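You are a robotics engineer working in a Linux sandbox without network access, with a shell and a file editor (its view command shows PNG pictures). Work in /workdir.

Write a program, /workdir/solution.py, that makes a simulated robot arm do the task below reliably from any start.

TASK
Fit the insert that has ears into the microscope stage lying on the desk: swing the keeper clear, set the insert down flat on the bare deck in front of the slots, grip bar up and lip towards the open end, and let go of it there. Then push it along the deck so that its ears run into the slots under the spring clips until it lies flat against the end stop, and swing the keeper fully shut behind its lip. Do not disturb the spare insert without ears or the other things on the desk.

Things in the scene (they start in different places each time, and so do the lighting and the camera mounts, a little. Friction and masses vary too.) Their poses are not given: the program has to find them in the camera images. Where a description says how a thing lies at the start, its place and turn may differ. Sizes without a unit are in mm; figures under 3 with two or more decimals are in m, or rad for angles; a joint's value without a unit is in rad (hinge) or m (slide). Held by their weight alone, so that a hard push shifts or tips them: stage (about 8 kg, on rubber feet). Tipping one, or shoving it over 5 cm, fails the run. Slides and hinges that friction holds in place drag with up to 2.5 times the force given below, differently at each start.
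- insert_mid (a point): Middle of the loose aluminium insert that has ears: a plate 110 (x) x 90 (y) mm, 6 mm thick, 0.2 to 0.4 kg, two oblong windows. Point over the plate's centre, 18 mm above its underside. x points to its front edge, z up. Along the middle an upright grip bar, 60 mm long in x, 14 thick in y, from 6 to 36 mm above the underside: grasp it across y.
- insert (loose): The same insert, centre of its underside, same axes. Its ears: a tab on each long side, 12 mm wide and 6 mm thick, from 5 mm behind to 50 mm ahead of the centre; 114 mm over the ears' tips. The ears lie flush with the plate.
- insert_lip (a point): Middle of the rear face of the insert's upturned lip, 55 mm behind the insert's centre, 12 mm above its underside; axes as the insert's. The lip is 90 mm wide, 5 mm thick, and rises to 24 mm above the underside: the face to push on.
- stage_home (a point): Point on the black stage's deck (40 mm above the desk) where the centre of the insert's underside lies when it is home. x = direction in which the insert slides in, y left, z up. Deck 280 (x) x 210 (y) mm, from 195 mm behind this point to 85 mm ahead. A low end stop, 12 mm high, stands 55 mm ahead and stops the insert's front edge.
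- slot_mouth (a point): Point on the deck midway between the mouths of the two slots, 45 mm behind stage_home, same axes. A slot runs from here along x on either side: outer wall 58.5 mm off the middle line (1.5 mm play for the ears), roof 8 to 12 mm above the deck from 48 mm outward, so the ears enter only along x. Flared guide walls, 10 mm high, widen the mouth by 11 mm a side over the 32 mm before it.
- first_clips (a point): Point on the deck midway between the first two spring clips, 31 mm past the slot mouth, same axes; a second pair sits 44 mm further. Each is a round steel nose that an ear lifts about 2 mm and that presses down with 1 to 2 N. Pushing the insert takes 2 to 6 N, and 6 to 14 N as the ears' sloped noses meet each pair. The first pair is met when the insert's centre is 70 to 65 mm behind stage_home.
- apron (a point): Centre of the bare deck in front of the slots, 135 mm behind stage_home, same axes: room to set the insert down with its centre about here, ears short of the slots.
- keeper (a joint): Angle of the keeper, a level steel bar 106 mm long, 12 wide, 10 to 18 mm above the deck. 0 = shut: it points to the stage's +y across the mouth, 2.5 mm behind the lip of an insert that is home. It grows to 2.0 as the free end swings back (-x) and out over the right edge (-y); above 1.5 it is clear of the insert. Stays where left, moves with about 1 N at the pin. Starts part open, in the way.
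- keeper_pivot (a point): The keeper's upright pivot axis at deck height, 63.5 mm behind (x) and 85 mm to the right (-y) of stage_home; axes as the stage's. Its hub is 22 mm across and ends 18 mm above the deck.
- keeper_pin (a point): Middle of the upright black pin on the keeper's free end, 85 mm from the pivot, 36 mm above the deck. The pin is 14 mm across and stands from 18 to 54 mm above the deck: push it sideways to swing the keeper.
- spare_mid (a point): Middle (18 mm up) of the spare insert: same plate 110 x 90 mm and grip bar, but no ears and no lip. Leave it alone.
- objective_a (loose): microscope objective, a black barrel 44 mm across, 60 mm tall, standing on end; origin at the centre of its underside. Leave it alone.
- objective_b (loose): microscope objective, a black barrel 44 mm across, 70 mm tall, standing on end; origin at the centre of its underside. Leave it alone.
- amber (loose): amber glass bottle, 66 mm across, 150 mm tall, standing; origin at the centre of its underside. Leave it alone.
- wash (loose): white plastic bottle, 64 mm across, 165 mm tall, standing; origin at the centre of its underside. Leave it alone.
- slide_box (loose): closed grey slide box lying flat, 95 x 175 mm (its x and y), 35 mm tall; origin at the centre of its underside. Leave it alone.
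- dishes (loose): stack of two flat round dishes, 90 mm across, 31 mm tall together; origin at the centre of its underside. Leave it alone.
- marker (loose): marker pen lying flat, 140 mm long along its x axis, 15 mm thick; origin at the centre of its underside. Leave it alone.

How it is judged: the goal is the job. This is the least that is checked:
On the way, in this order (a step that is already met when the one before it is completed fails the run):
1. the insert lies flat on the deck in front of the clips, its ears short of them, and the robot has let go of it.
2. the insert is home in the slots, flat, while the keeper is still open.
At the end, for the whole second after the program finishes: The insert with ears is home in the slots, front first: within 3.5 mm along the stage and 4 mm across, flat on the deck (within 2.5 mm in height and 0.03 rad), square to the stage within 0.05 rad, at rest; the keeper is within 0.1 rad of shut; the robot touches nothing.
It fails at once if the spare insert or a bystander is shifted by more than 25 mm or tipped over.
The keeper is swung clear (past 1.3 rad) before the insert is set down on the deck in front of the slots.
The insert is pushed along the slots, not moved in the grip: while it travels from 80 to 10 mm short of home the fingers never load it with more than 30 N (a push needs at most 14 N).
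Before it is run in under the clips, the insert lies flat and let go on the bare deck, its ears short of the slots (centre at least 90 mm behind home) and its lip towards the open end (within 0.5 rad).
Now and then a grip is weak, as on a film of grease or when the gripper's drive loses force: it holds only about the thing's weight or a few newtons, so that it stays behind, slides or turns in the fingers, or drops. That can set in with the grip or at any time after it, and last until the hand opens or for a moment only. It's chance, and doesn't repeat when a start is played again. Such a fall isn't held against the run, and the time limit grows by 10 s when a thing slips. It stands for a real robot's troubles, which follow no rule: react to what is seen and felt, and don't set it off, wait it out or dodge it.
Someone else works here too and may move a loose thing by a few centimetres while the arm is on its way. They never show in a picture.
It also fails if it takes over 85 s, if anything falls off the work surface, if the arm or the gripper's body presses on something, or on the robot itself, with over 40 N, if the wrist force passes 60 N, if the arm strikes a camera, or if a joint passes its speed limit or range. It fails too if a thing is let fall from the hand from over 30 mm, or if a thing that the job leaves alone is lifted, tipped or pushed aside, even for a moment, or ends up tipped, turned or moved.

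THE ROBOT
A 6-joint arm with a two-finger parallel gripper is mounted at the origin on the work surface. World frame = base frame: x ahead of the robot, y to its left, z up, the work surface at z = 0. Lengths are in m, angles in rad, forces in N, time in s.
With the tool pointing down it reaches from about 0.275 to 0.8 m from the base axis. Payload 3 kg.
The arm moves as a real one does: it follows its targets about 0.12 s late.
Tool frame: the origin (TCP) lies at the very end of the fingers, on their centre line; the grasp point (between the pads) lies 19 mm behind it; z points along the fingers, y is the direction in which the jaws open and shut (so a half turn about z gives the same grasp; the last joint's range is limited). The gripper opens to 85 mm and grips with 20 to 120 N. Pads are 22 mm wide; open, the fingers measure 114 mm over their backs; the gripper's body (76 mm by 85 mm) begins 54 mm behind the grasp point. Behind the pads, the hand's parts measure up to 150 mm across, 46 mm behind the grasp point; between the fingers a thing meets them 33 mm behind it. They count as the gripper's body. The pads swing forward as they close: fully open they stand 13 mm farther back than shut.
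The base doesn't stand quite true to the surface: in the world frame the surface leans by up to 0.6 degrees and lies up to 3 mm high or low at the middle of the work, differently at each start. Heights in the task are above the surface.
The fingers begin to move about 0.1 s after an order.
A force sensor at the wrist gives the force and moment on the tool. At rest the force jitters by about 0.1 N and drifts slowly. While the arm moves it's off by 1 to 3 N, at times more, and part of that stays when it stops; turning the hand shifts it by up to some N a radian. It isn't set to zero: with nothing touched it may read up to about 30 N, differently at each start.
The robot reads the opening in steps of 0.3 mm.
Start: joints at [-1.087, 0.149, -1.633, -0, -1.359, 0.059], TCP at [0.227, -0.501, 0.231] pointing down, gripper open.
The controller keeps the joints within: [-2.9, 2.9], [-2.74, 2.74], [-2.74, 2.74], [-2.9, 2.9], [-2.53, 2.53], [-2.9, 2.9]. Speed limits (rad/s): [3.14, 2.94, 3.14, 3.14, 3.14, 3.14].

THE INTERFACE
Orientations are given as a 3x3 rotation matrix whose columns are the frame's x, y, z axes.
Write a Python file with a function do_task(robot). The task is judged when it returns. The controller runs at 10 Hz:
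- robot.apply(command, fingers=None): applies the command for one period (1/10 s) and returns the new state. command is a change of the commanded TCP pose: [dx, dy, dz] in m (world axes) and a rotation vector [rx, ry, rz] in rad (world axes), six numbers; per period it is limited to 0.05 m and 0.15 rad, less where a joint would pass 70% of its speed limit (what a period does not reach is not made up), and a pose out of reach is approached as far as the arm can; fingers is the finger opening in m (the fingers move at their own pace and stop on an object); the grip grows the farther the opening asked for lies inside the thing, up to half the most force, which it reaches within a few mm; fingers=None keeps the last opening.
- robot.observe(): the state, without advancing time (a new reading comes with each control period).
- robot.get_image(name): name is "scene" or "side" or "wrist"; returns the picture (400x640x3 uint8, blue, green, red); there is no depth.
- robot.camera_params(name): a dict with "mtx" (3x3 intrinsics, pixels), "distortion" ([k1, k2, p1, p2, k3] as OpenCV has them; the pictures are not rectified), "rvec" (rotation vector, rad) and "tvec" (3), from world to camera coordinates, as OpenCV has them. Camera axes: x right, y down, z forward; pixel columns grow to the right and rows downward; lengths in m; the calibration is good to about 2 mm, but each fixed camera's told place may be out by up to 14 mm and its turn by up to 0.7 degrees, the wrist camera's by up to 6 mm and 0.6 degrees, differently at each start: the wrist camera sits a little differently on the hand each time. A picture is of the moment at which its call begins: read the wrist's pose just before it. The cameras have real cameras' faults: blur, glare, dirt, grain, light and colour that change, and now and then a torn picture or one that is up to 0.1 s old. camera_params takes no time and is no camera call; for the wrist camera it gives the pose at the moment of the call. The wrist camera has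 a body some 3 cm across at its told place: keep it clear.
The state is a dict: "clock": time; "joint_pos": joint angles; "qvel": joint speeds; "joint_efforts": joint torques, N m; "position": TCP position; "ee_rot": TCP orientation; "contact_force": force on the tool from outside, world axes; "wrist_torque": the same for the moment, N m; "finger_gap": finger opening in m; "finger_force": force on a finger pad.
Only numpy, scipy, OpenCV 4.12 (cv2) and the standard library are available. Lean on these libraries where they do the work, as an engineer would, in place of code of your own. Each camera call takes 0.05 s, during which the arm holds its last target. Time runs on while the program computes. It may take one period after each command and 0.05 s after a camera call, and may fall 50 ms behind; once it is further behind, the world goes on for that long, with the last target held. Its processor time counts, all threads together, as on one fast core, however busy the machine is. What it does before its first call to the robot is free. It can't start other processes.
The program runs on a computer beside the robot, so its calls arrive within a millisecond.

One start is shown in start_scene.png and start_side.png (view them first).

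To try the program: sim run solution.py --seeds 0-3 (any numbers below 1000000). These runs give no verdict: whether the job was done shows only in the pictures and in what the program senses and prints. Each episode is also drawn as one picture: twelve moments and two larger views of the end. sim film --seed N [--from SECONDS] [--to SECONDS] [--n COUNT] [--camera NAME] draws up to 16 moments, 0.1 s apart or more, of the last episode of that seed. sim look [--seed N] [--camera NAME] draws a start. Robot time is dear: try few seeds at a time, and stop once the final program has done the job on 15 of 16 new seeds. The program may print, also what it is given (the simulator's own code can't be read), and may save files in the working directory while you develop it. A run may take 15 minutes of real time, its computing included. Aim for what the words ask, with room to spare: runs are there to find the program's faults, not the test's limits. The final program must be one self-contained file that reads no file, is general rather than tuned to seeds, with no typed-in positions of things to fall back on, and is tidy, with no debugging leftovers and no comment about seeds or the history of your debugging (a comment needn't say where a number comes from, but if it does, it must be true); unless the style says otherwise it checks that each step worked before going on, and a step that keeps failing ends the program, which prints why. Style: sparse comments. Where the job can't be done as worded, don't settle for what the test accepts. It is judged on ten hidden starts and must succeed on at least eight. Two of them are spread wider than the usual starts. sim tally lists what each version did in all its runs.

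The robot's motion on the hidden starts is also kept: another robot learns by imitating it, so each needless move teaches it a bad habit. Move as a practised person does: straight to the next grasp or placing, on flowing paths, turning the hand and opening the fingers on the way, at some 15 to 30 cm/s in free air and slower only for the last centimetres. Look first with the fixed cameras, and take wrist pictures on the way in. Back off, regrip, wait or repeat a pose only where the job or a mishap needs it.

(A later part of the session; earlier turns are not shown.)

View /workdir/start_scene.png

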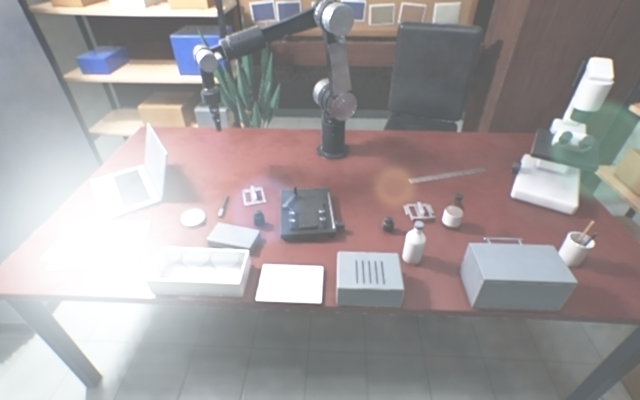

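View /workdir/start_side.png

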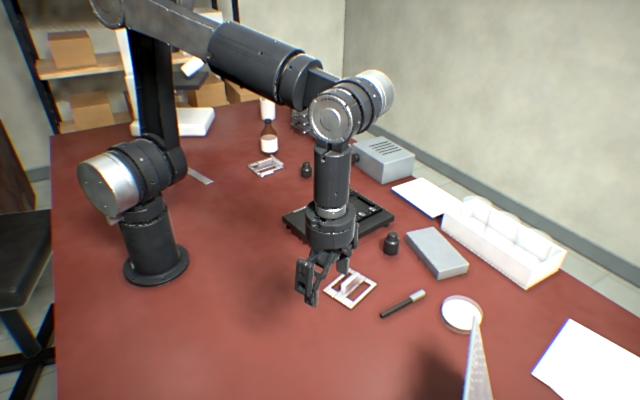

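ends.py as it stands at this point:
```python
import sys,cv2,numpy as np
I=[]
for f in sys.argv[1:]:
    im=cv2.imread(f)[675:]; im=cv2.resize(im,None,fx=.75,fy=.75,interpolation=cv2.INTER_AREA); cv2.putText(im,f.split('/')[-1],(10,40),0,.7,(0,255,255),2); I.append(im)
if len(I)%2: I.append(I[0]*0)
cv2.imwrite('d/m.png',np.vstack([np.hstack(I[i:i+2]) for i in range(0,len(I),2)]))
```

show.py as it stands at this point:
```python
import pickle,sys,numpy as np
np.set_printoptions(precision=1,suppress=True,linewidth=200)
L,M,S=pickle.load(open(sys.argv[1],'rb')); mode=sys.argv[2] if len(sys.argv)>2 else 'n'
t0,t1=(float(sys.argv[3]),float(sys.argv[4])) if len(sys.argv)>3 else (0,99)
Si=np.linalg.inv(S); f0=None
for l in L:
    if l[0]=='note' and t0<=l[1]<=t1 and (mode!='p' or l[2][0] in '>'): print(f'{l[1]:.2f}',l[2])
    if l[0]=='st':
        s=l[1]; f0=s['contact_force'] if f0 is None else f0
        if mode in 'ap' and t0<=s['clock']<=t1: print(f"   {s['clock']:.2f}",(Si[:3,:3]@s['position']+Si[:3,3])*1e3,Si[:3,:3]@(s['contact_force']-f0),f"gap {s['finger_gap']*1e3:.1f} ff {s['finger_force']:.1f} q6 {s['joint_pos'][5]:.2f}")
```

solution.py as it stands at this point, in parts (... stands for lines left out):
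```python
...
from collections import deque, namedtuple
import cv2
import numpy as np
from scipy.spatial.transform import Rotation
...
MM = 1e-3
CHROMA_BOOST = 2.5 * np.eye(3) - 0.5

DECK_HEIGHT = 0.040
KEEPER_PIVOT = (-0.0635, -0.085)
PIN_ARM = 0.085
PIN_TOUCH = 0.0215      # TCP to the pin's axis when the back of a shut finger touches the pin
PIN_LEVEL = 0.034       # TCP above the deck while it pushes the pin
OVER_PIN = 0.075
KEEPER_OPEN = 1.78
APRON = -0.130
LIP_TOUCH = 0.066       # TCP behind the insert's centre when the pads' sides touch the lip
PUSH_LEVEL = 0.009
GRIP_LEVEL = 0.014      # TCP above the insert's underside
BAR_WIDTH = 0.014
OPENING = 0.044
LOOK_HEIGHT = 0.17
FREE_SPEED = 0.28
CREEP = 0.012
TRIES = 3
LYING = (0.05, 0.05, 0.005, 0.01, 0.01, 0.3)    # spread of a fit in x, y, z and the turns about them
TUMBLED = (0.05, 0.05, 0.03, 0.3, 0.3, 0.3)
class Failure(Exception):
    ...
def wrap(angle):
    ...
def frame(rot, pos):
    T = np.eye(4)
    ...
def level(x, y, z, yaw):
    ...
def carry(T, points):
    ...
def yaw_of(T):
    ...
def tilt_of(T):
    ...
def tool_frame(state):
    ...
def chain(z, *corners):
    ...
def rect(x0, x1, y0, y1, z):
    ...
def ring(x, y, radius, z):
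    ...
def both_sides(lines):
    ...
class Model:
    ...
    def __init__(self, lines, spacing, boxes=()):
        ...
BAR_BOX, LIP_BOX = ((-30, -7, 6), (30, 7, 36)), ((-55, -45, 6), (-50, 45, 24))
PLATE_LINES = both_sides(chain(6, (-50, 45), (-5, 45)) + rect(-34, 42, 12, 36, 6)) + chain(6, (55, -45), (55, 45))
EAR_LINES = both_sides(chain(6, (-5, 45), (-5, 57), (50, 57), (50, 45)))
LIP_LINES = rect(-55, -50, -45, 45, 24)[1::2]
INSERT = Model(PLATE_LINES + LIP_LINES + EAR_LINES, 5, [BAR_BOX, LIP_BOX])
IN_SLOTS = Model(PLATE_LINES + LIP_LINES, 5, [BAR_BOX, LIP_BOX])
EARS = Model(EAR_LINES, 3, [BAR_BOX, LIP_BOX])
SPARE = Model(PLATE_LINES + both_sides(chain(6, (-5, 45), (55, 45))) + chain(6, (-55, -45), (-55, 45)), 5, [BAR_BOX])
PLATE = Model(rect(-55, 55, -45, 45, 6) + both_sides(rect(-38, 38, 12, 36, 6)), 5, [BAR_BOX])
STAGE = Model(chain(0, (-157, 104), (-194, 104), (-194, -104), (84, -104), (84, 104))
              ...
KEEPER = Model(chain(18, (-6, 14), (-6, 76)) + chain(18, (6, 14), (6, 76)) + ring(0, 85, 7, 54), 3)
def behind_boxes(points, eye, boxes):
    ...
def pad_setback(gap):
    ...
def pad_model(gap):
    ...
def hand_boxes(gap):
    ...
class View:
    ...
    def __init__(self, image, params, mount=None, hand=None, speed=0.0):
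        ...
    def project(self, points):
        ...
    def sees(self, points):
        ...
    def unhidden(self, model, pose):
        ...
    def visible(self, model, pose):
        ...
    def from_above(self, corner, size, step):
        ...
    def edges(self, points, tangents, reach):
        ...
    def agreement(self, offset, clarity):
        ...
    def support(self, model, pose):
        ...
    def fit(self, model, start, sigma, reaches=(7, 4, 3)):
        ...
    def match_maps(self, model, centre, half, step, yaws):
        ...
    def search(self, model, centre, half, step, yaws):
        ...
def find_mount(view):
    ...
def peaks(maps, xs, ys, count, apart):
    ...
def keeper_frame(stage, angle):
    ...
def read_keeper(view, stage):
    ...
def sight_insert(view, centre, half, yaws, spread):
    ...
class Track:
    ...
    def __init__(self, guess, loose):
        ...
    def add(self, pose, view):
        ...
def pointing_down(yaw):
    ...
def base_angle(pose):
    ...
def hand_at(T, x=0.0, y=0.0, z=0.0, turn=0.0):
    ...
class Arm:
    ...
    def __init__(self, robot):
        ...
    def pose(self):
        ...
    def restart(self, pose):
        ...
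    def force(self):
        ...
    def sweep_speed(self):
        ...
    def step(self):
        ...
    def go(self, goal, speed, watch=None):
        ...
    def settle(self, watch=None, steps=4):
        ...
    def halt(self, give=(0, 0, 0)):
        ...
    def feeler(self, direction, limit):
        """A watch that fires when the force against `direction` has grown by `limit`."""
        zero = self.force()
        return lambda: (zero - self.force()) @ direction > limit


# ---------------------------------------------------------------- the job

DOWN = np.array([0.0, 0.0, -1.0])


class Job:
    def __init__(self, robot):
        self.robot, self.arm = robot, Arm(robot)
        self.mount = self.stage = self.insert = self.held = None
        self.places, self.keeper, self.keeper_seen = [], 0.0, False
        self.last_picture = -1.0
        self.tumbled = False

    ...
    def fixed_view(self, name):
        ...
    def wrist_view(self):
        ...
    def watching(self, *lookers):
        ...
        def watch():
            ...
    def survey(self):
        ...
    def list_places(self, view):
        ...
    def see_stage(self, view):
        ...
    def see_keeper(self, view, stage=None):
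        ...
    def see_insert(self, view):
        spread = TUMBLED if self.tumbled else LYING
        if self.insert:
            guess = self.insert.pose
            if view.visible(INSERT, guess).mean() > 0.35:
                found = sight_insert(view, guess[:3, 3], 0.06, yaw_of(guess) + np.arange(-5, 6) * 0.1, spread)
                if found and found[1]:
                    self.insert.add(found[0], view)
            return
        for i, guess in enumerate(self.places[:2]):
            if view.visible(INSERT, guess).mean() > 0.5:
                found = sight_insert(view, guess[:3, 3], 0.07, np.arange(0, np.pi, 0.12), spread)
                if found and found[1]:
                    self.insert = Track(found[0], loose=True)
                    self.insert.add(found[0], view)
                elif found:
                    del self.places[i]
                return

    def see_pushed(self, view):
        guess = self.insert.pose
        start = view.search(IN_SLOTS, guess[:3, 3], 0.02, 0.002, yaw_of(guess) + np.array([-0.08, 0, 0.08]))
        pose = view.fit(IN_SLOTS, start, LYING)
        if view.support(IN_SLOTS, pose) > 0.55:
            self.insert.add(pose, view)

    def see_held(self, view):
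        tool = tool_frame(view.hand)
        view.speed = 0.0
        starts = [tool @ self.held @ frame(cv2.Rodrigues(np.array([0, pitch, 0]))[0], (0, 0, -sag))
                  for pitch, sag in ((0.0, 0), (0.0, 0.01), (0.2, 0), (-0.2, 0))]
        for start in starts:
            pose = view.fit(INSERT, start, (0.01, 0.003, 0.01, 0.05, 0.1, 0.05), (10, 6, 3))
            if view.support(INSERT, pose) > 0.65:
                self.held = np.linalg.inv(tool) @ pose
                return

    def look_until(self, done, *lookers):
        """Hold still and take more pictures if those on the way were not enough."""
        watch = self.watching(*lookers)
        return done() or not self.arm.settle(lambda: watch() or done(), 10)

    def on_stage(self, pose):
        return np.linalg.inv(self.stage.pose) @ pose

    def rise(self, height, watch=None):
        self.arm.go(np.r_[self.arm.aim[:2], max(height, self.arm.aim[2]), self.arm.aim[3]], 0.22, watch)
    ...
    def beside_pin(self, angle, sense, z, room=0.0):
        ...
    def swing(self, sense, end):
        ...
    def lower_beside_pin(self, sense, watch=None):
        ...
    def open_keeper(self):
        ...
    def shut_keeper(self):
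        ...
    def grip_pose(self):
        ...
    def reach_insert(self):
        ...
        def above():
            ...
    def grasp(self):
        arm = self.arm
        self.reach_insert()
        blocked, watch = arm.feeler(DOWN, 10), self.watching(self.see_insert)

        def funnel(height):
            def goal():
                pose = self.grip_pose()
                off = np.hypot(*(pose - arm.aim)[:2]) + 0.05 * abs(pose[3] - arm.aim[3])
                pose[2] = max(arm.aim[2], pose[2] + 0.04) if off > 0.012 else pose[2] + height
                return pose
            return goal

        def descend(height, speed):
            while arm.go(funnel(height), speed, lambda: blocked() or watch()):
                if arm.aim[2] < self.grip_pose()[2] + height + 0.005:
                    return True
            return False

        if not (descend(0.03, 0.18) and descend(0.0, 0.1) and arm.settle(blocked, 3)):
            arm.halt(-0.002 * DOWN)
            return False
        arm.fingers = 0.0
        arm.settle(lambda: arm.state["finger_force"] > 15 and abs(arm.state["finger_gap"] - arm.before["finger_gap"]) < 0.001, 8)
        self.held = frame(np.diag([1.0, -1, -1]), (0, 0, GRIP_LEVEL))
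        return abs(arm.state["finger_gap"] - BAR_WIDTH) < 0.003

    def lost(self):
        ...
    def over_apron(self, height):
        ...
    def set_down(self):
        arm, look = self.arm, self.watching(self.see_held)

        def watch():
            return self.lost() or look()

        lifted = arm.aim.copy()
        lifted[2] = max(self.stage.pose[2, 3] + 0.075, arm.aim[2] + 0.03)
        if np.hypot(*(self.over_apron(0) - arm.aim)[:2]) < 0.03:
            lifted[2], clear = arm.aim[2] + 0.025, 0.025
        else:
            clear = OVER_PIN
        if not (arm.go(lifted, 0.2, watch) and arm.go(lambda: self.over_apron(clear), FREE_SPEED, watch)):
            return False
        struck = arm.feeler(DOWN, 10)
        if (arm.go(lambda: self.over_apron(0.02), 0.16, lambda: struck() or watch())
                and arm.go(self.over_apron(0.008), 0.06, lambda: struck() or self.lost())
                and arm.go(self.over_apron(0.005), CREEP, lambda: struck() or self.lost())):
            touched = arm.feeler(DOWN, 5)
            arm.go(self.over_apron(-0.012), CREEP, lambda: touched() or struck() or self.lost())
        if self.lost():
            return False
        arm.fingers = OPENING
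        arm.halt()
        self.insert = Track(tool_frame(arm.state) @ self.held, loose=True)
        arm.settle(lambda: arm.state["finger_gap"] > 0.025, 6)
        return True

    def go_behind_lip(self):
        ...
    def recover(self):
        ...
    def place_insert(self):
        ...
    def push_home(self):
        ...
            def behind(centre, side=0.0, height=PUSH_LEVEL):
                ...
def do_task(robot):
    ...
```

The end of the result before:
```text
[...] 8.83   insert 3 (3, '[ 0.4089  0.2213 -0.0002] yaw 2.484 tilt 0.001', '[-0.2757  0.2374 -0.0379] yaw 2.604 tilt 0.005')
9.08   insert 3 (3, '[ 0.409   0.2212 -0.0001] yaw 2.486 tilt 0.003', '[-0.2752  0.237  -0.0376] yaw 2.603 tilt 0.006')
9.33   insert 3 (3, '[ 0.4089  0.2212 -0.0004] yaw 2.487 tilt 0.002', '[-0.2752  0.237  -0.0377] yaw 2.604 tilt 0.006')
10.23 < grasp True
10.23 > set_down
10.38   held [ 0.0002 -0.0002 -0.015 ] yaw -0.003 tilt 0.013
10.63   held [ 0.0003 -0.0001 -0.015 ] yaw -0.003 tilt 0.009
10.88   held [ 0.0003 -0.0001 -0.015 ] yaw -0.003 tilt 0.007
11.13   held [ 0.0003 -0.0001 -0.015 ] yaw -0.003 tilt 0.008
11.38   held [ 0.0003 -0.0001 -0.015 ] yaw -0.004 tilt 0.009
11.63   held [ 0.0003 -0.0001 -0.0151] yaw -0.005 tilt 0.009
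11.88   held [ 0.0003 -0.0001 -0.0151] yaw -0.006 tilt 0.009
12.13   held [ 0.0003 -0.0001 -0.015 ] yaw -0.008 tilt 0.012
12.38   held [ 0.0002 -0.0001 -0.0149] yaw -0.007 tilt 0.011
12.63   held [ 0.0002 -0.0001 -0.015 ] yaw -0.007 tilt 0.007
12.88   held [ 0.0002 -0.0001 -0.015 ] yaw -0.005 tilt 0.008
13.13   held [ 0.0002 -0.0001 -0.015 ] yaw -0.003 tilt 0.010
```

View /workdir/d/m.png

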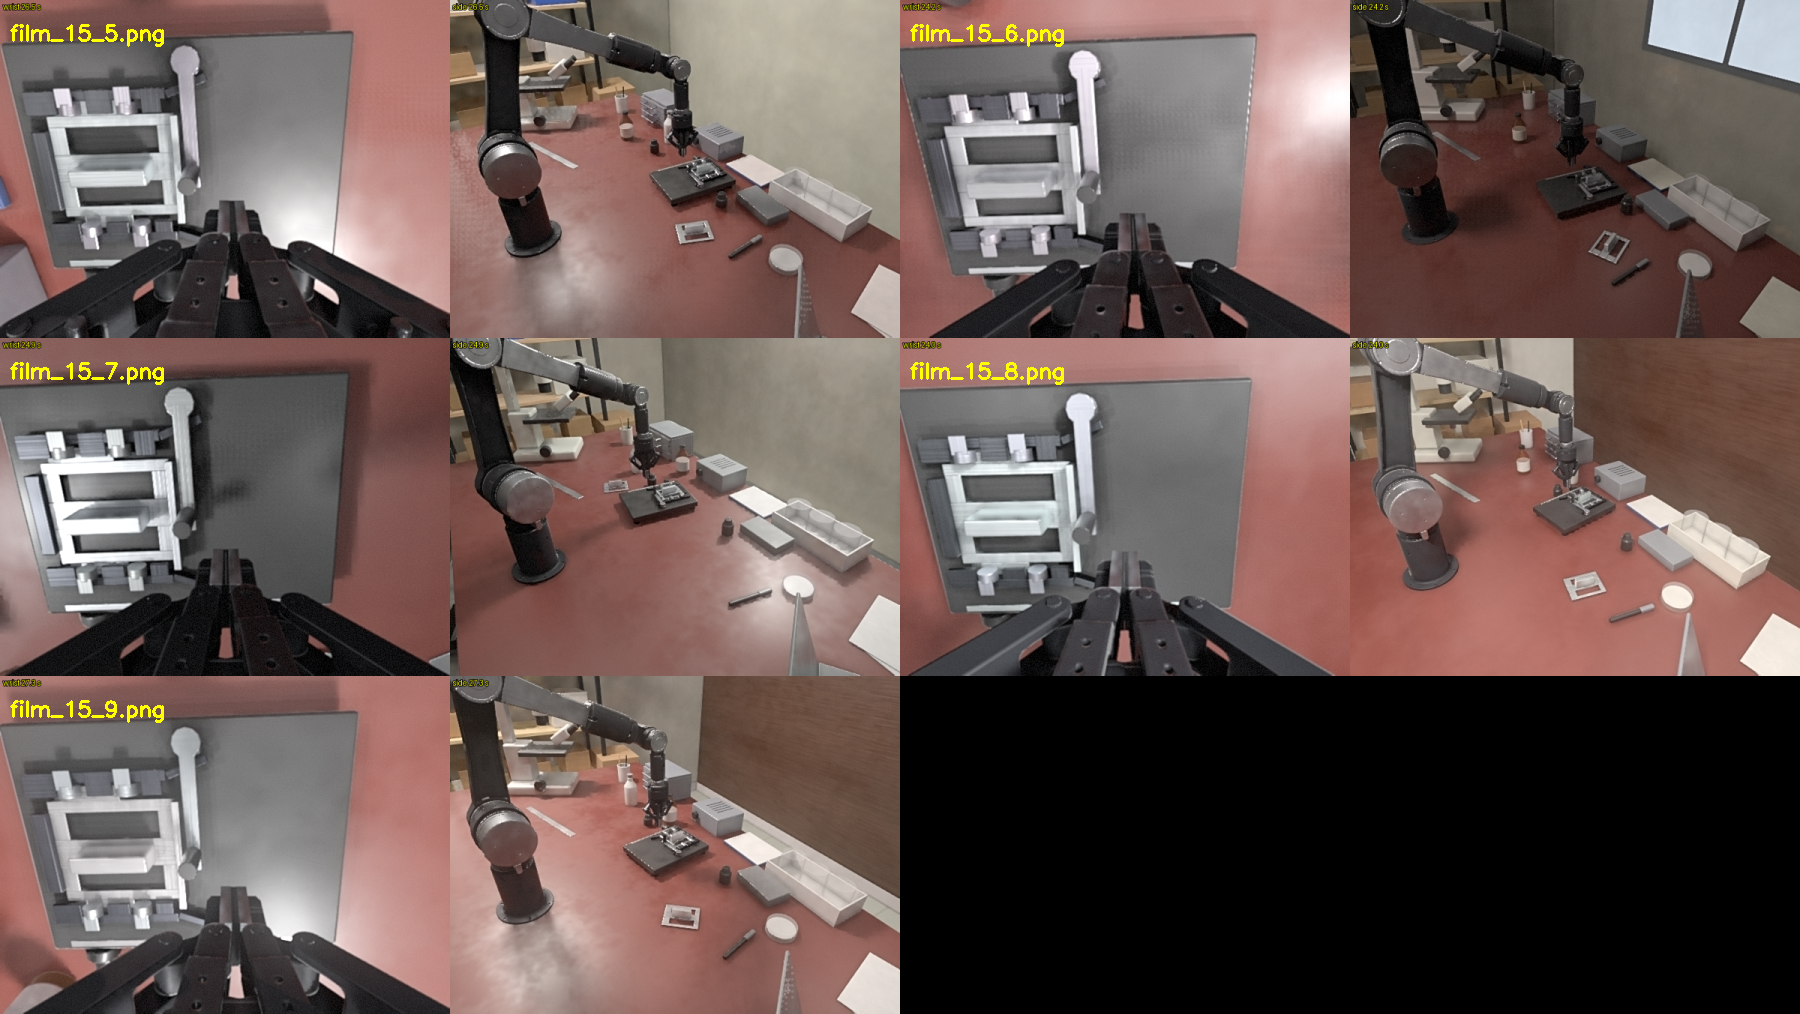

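```bash
cd /workdir; python3 - <<'E'
s=open('solution.py').read()
def rep(a,b):
    global s
    assert s.count(a)==1,a
    s=s.replace(a,b)
rep("KEEPER_OPEN = 1.78","KEEPER_OPEN = 1.82")
rep("        self.tumbled = False\n","        self.spare_seen = self.held_seen = self.tumbled = False\n")
rep("enumerate(self.places[:2])","enumerate(self.places[:1 if self.spare_seen else 2])")
rep("                    del self.places[i]\n","                    self.spare_seen = True\n                    del self.places[i]\n")
a=s.index("    def see_held");b=s.index("    def look_until")
s=s[:a]+'''    def see_held(self, view):
        """Measure how the insert hangs in the fingers; it may have slid down or pitched about the pads."""
        tool, view.speed = tool_frame(view.hand), 0.0
        starts = [self.held] + [SQUARE_GRIP @ frame(cv2.Rodrigues(np.array([0.0, pitch, 0]))[0], (-0.025 * pitch, 0, -sag))
                                for pitch in (0, 0.2, -0.2, 0.4, -0.4) for sag in (0.004, 0.016)]
        best = 0.6
        self.held_seen = False
        for start in starts:
            pose = view.fit(INSERT, tool @ start, (0.01, 0.003, 0.01, 0.1, 0.1, 0.05), (10, 6, 3))
            score = view.support(INSERT, pose)
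            if score > best:
                best, self.held, self.held_seen = score, np.linalg.inv(tool) @ pose, True
            if score > 0.75:
                break

'''+s[b:]
rep("DOWN = np.array([0.0, 0.0, -1.0])\n","DOWN = np.array([0.0, 0.0, -1.0])\nSQUARE_GRIP = frame(pointing_down(0), (0, 0, GRIP_LEVEL))\n")
rep("self.held = frame(np.diag([1.0, -1, -1]), (0, 0, GRIP_LEVEL))","self.held = SQUARE_GRIP")
a=s.index("        struck = arm.feeler(DOWN, 10)");b=s.index("        if self.lost():")
s=s[:a]+'''        struck = arm.feeler(DOWN, 8)

        def guard():
            return struck() or watch()

        if not self.held_seen:
            arm.go(self.over_apron(0.04), 0.1, guard)
        if all(arm.go(lambda: self.over_apron(height), speed if self.held_seen else CREEP, guard)
               for height, speed in ((0.02, 0.16), (0.008, 0.06), (0.005, CREEP))):
            touched = arm.feeler(DOWN, 2.2)
            arm.go(self.over_apron(-0.025), CREEP, lambda: touched() or struck() or self.lost())
'''+s[b:]
open('solution.py','w').write(s)
E
cat > drop.py <<'E'

_ap=Rec.apply; _n=[0]
def _apply(s,c,f=None):
    st=s.r.observe(); j=J[0]
    if _n[0]==0 and st['finger_force']>30 and j is not None and COND(j.on_stage(tool_frame(st))[:3,3]): _n[0]=1; print('forced drop at',st['clock'],j.on_stage(tool_frame(st))[:3,3])
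    if 0<_n[0]<=2: _n[0]+=1; f=0.02
    return _ap(s,c,f)
Rec.apply=_apply
E
mk(){ cat solution.py shim.py drop.py > $1; echo "COND=lambda p: $2" >> $1; }
mk dA.py "abs(p[1])<0.27 and p[2]>0.06"; mk dB.py "abs(p[1])<0.16 and p[2]>0.06"; mk dC.py "abs(p[1])<0.07 and p[2]>0.06"
sim run dA.py --seeds 10 & sim run dB.py --seeds 11-12 & sim run dC.py --seeds 13 & wait
```

```text
seed 13: ran (27.55 s, 0.4 s of it while the program computed)
  peaks (forces smoothed over 0.04 s; joint_speed as a share of its limit): {'wrist_N': 25.54, 'joint_speed': 0.48}; upsets: ['insert was moved 32 mm at 2.0 s']
  printed:
    forced drop at 10.7 [-0.1262 -0.0592  0.0898]
    the insert slipped out of the fingers
    insert home, keeper shut (0.00 rad)
    /workdir/d/run_1799226479.45.pkl
seed 13 drawn, picture: /workdir/pics/film_17_13.png
1 run
seed 10: ran (28.42 s, 0.38 s of it while the program computed)
  peaks (forces smoothed over 0.04 s; joint_speed as a share of its limit): {'wrist_N': 24.49, 'joint_speed': 0.44}
  printed:
    forced drop at 10.125 [-0.13   -0.264   0.0835]
    the insert slipped out of the fingers
    insert home, keeper shut (0.00 rad)
    /workdir/d/run_1799226483.26.pkl
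seed 11: ran (29.59 s, 0.39 s of it while the program computed)
  peaks (forces smoothed over 0.04 s; joint_speed as a share of its limit): {'wrist_N': 20.89, 'joint_speed': 0.47}
  printed:
    forced drop at 10.5917 [-0.2624  0.1457  0.0633]
    the insert slipped out of the fingers
    insert home, keeper shut (0.00 rad)
    /workdir/d/run_1799226484.44.pkl
seed 10 drawn, picture: /workdir/pics/film_16_10.png
1 run
seed 12: ran (32.44 s, 0.69 s of it while the program computed)
  peaks (forces smoothed over 0.04 s; joint_speed as a share of its limit): {'wrist_N': 22.5, 'joint_speed': 0.43}
  printed:
    forced drop at 11.875 [-0.1073 -0.1426  0.0865]
    the insert slipped out of the fingers
    insert home, keeper shut (0.00 rad)
    /workdir/d/run_1799226490.82.pkl
seed 11 drawn, picture: /workdir/pics/film_19_11.png
seed 12 drawn, picture: /workdir/pics/film_19_12.png
2 run
```

```bash
cd /workdir; python3 ends.py pics/film_17_13.png pics/film_16_10.png pics/film_19_1?.png; python3 show.py d/run_1799226490.82.pkl a 11.7 21 | cut -c1-160;  python3 show.py d/run_1799226479.45.pkl n 10.6 19 | cut -c1-160; sim film --seed 12 --from 11.7 --to 20 --n 12 --camera wrist
```

View /workdir/d/m.png

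```text
   11.72 [-102.  -173.9   85.9] [-1.3  0.3 -1.8] gap 12.9 ff 60.7 q6 0.20
11.78   held [-0.0004 -0.0001 -0.0141] yaw -0.003 tilt 0.006
   11.88 [-107.3 -142.6   86.5] [-0.1 -0.8 -4. ] gap 12.9 ff 60.7 q6 0.26
   11.97 [-112.1 -122.2   86.5] [ 0.5 -1.1 -3.1] gap 12.9 ff 60.7 q6 0.30
12.03   held [-0.0004 -0.0001 -0.0141] yaw -0.003 tilt 0.007
   12.12 [-117.2  -91.    89.8] [1.  0.1 1.2] gap 19.9 ff 0.0 q6 0.35
   12.22 [-119.7  -70.    91.3] [-1.7 -1.1 -0.4] gap 19.9 ff 0.0 q6 0.39
12.28   held [-0.0004 -0.0001 -0.0141] yaw -0.003 tilt 0.007
   12.38 [-124.   -39.1   92. ] [-0.  -0.7 -0.3] gap 0.6 ff 0.0 q6 0.44
   12.47 [-126.5  -23.4   90.3] [-0.7  0.9 -0.2] gap 0.0 ff 0.0 q6 0.47
12.47 < set_down False
12.47 > recover
   12.57 [-128.6  -11.6   87.9] [-1.5  3.4 -0.1] gap 0.0 ff 0.0 q6 0.49
   12.68 [-127.8  -15.3   88.3] [-0.9  0.6 -0. ] gap 13.2 ff 0.0 q6 0.48
   12.78 [-126.4  -19.4   90. ] [-0.7 -0.1  0.4] gap 28.4 ff 0.0 q6 0.48
   12.88 [-125.5  -20.7   91.2] [-0.4  0.4  0.5] gap 42.8 ff 0.0 q6 0.47
12.88 < recover None
12.88 > grasp
12.88 > reach_insert
   12.97 [-125.5  -21.8   91.8] [-0.3  0.6 -0.7] gap 44.0 ff 0.0 q6 0.47
13.03   insert 1 None
   13.12 [-127.1  -25.7   96.9] [-0.9  0.9 -0.6] gap 44.0 ff 0.0 q6 0.47
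   13.22 [-129.3  -30.3  104.2] [-0.5 -0.4 -0.6] gap 44.0 ff 0.0 q6 0.46
13.28   insert 1 None
   13.38 [-126.2  -34.2  122.4] [-0.3  0.2 -0.2] gap 44.0 ff 0.0 q6 0.46
   13.47 [-125.3  -36.9  132.3] [-0.8 -0.6 -0.2] gap 44.0 ff 0.0 q6 0.45
13.53   insert 1 None
   13.62 [-124.   -39.2  141.8] [-0.1 -0.3  0.9] gap 44.0 ff 0.0 q6 0.45
   13.72 [-123.9  -39.2  142. ] [-0.4 -0.3  0.3] gap 44.0 ff 0.0 q6 0.45
13.78   insert 1 None
   13.88 [-124.   -39.3  142. ] [-0.3  0.   0.3] gap 44.0 ff 0.0 q6 0.45
   13.97 [-124.   -39.3  142. ] [-0.4 -0.   0.3] gap 44.0 ff 0.0 q6 0.45
14.03   insert 1 None
   14.12 [-124.   -39.3  142. ] [-0.5 -0.   0.4] gap 44.0 ff 0.0 q6 0.45
   14.22 [-124.   -39.3  142. ] [-0.3  0.   0.4] gap 44.0 ff 0.0 q6 0.45
14.28   insert 1 None
   14.38 [-124.   -39.3  142. ] [-0.4 -0.1  0.5] gap 44.0 ff 0.0 q6 0.45
   14.84 [-123.9  -39.4  142. ] [-0.6  0.7  0.7] gap 44.0 ff 0.0 q6 0.44
14.89   insert 4 (1, '[ 0.5638 -0.0513  0.0009] yaw -0.080 tilt 0.001', '[-0.0477 -0.1883 -0.0382] yaw 0.092 tilt 0.003')
   14.99 [-121.7  -45.   142. ] [-1.  -0.2 -0.7] gap 44.0 ff 0.0 q6 0.42
   15.09 [-117.4  -54.2  141.7] [-1.1  0.6  0.2] gap 44.0 ff 0.0 q6 0.39
15.14   insert 4 (2, '[ 0.5641 -0.0514  0.002 ] yaw -0.079 tilt 0.029', '[-0.0477 -0.1884 -0.038 ] yaw 0.093 tilt 0.006')
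   15.24 [-109.5  -73.8  138.4] [-1.1  1.  -0.1] gap 44.0 ff 0.0 q6 0.34
   15.34 [-100.7  -90.4  134.9] [-1.3  0.7  0. ] gap 44.0 ff 0.0 q6 0.29
15.39   insert 4 (3, '[ 0.5645 -0.051   0.0035] yaw -0.071 tilt 0.064', '[-0.0476 -0.1883 -0.0378] yaw 0.094 tilt 0.011')
   15.49 [ -87.5 -116.   126.7] [-1.4  1.7 -0.1] gap 44.0 ff 0.0 q6 0.23
   15.59 [ -78.5 -132.6  121. ] [-0.5  1.4 -0.1] gap 44.0 ff 0.0 q6 0.18
15.64   insert 4 (3, '[ 0.5644 -0.0508  0.0045] yaw -0.070 tilt 0.066', '[-0.0473 -0.1881 -0.0361] yaw 0.099 tilt 0.047')
15.64 < reach_insert None
   15.74 [ -65.5 -157.3  110.3] [-0.4  0.3  0. ] gap 44.0 ff 0.0 q6 0.12
   15.84 [ -58.4 -169.7  102. ] [-1.8 -0.8  0.7] gap 44.0 ff 0.0 q6 0.09
15.89   insert 4 (3, '[ 0.5639 -0.0516  0.0032] yaw -0.077 tilt 0.031', '[-0.0473 -0.1882 -0.0355] yaw 0.100 tilt 0.048')
   15.99 [ -51.  -183.1   85.4] [-0.4  0.3  0.5] gap 44.0 ff 0.0 q6 0.06
   16.09 [ -45.7 -186.5   75.3] [0.6 0.1 1.3] gap 44.0 ff 0.0 q6 0.05
16.14   insert 4 (3, '[ 0.5635 -0.0523  0.0017] yaw -0.083 tilt 0.028', '[-0.0477 -0.1889 -0.0366] yaw 0.093 tilt 0.014')
   16.24 [ -44.8 -187.4   54.2] [-0.6  0.2  1.2] gap 44.0 ff 0.0 q6 0.04
   16.34 [ -45.6 -187.6   39.5] [0.2 0.4 1.6] gap 44.0 ff 0.0 q6 0.04
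16.39   insert 4 (3, '[ 0.5634 -0.0524  0.001 ] yaw -0.080 tilt 0.022', '[-0.0479 -0.1894 -0.0376] yaw 0.092 tilt 0.022')
   16.49 [ -47.6 -187.9   18. ] [-0.7  0.2  0.1] gap 44.0 ff 0.0 q6 0.04
   16.59 [ -46.8 -187.8    7.5] [-0.4  1.   0.5] gap 44.0 ff 0.0 q6 0.04
16.64   insert 4 (3, '[ 0.5635 -0.0525  0.001 ] yaw -0.080 tilt 0.020', '[-0.0479 -0.1895 -0.0379] yaw 0.092 tilt 0.024')
   16.74 [ -47.6 -189.    -8.3] [-0.3 -0.2 -0.2] gap 44.0 ff 0.0 q6 0.04
   16.84 [ -47.3 -189.3  -14.1] [-0.4 -0.3  0.6] gap 44.0 ff 0.0 q6 0.04
   16.94 [ -47.  -189.4  -19.4] [-0.3  0.2 -0. ] gap 44.0 ff 0.0 q6 0.04
   17.04 [ -47.4 -189.5  -22.7] [-0.2 -0.7 -0.1] gap 44.0 ff 0.0 q6 0.04
   17.14 [ -47.3 -189.8  -23.2] [-0.5 -0.4 -0. ] gap 30.8 ff 0.0 q6 0.04
   17.24 [ -47.3 -189.8  -23.2] [-0.6 -0.1  0. ] gap 15.8 ff 0.0 q6 0.04
   17.34 [ -47.  -189.8  -23. ] [-1.3 -0.3 14.7] gap 12.6 ff 63.3 q6 0.04
   17.44 [ -47.  -189.8  -23. ] [-1.1 -0.5 14.8] gap 12.6 ff 63.4 q6 0.04
17.44 < grasp True
17.44 > set_down
   17.54 [ -47.  -189.8  -23. ] [-1.1 -0.5 14.9] gap 12.6 ff 63.4 q6 0.04
17.59   held [-0.0004 -0.0002 -0.0157] yaw -0.003 tilt 0.005
   17.69 [ -47.6 -189.9  -22.7] [-0.2 -0.4 -4.2] gap 12.6 ff 60.7 q6 0.04
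   17.79 [ -50.8 -190.3  -16.6] [-1.5 -1.  -4.5] gap 12.6 ff 60.7 q6 0.04
17.84   held [-0.0004 -0.0001 -0.0157] yaw -0.003 tilt 0.005
   17.94 [ -50.9 -190.3    3.4] [-0.3 -0.4 -2.3] gap 12.6 ff 60.7 q6 0.04
   18.04 [ -49.3 -190.1   20.7] [-0.7  0.1 -2.9] gap 12.6 ff 60.7 q6 0.04
18.09   held [-0.0003 -0.0001 -0.0157] yaw -0.004 tilt 0.007
   18.19 [ -47.6 -189.8   46.2] [ 0.4  0.1 -2.8] gap 12.6 ff 60.8 q6 0.05
   18.29 [ -49.8 -188.2   57.8] [ 0.4 -0.9 -3.6] gap 12.6 ff 60.8 q6 0.06
18.34   held [-0.0003 -0.0001 -0.0156] yaw -0.003 tilt 0.007
   18.44 [ -53.7 -173.9   73.8] [-0.3 -0.8 -3. ] gap 12.6 ff 60.7 q6 0.09
   18.54 [ -56.8 -157.8   81.2] [ 0.  -1.  -1.5] gap 12.6 ff 60.7 q6 0.13
18.59   held [-0.0004 -0.0002 -0.0157] yaw -0.002 tilt 0.008
   18.69 [ -68.5 -130.1   85.2] [ 0.4 -1.5 -1.3] gap 12.6 ff 60.8 q6 0.19
   18.79 [ -76.8 -110.9   86.3] [ 0.9 -0.2 -2.8] gap 12.6 ff 60.8 q6 0.24
18.84   held [-0.0004 -0.0002 -0.0155] yaw -0.003 tilt 0.012
   18.94 [-89.4 -82.1  88.9] [ 1.3 -0.2 -2.4] gap 12.6 ff 60.8 q6 0.31
   19.04 [-97.5 -63.   90.4] [-0.  -0.8 -2.8] gap 12.6 ff 60.8 q6 0.36
19.09   held [-0.0003 -0.0002 -0.0154] yaw -0.002 tilt 0.011
   19.19 [-109.7  -34.8   92.7] [-1.   0.5 -3. ] gap 12.6 ff 60.8 q6 0.42
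   19.29 [-116.6  -20.7   91.9] [-0.1  0.3 -3. ] gap 12.6 ff 60.8 q6 0.46
19.34   held [-0.0004 -0.0001 -0.0155] yaw -0.002 tilt 0.011
   19.44 [-123.7   -5.4   88.3] [-0.2  0.  -1.1] gap 12.6 ff 60.8 q6 0.49
   19.54 [-126.    -0.6   78.4] [-1.4  0.1 -2.2] gap 12.6 ff 60.8 q6 0.51
19.59   held [-0.0003 -0.0001 -0.0155] yaw -0.002 tilt 0.008
   19.69 [-129.2   -0.4   57.9] [-0.4 -0.3 -2.9] gap 12.6 ff 60.8 q6 0.51
   19.79 [-129.1   -0.3   47.9] [-0.  -1.3 -2.7] gap 12.6 ff 60.8 q6 0.51
19.84   held [-0.0003 -0.0001 -0.0154] yaw -0.003 tilt 0.009
   19.94 [-129.7   -0.6   34.9] [-0.8 -0.3 -3.2] gap 12.6 ff 60.8 q6 0.51
   20.04 [-129.4   -0.5   30. ] [-0.6  1.  -2.1] gap 12.6 ff 60.8 q6 0.51
20.09   held [-0.0003 -0.0001 -0.0154] yaw -0.003 tilt 0.008
   20.19 [-129.4   -0.5   25.1] [-0.2  0.  -2.5] gap 12.6 ff 60.8 q6 0.51
   20.29 [-129.3   -0.4   23.6] [-0.   0.2 -2.5] gap 12.6 ff 60.8 q6 0.51
   20.39 [-129.2   -0.4   22.3] [-0.2  0.3 -2.6] gap 12.6 ff 60.8 q6 0.51
   20.49 [-129.3   -0.4   21.1] [ 0.   0.1 -2.7] gap 12.6 ff 60.8 q6 0.51
   20.59 [-129.3   -0.4   19.9] [-0.4  0.4 -2.9] gap 12.6 ff 60.8 q6 0.51
   20.69 [-129.3   -0.4   18.6] [-0.5 -0.1 -2.9] gap 12.6 ff 60.8 q6 0.51
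   20.79 [-129.6    0.1   17.4] [-0.2 -0.  -3. ] gap 12.6 ff 60.8 q6 0.51
   20.89 [-129.7    0.1   16.2] [-0.5 -0.1 -3.2] gap 12.6 ff 60.8 q6 0.51
   20.99 [-129.6    0.2   15.8] [-4.1 -0.6 18.6] gap 12.6 ff 63.6 q6 0.51
10.70   held [-0.0002 -0.     -0.0151] yaw 0.002 tilt 0.012
10.95   held [ 0.0004 -0.0014 -0.0443] yaw 0.004 tilt 0.014
11.15 < set_down False
11.15 > recover
11.55 < recover None
11.55 > grasp
11.55 > reach_insert
11.70   insert 1 (1, '[ 0.5148 -0.0075  0.0393] yaw -0.073 tilt 0.023', '[-0.1301 -0.0231  0.0017] yaw 0.056 tilt 0.015')
11.95   insert 1 (2, '[ 0.5149 -0.0076  0.039 ] yaw -0.072 tilt 0.014', '[-0.13   -0.0232  0.0016] yaw 0.056 tilt 0.011')
11.95 < reach_insert None
12.20   insert 1 (3, '[ 0.5149 -0.0078  0.039 ] yaw -0.072 tilt 0.012', '[-0.13   -0.0232  0.0016] yaw 0.056 tilt 0.010')
12.45   insert 1 (3, '[ 0.5149 -0.0077  0.0393] yaw -0.073 tilt 0.034', '[-0.1299 -0.0233  0.0015] yaw 0.056 tilt 0.012')
12.70   insert 1 (3, '[ 0.5148 -0.0075  0.0396] yaw -0.073 tilt 0.028', '[-0.13   -0.0232  0.0018] yaw 0.056 tilt 0.017')
12.95   insert 1 (3, '[ 0.5148 -0.0073  0.0396] yaw -0.072 tilt 0.025', '[-0.13   -0.0231  0.002 ] yaw 0.056 tilt 0.021')
13.75 < grasp True
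13.75 > set_down
13.90   held [-0.0009  0.     -0.015 ] yaw -0.002 tilt 0.014
14.15   held [-0.0009  0.     -0.015 ] yaw -0.001 tilt 0.016
14.40   held [-0.0009  0.     -0.0149] yaw -0.001 tilt 0.017
14.65   held [-0.0009  0.0001 -0.015 ] yaw -0.001 tilt 0.018
14.90   held [-0.0009  0.     -0.0149] yaw -0.001 tilt 0.017
15.90 < set_down True
15.90 > go_behind_lip
16.35   insert 1 (1, '[0.5183 0.0152 0.039 ] yaw -0.130 tilt 0.001', '[-0.1295 -0.0001  0.0015] yaw -0.001 tilt 0.009')
16.35   keeper 1.76 True
16.60   insert 1 (2, '[0.5181 0.0152 0.0391] yaw -0.128 tilt 0.001', '[-0.1296 -0.0001  0.0015] yaw -0.001 tilt 0.009')
16.60   keeper 1.76 True
16.85   insert 1 (3, '[0.518  0.0154 0.039 ] yaw -0.128 tilt 0.001', '[-0.1296 -0.0001  0.0015] yaw -0.000 tilt 0.009')
16.85   keeper 1.76 True
16.85 < go_behind_lip True
16.85 > push_home
picture: /workdir/pics/part_0_12.png
```

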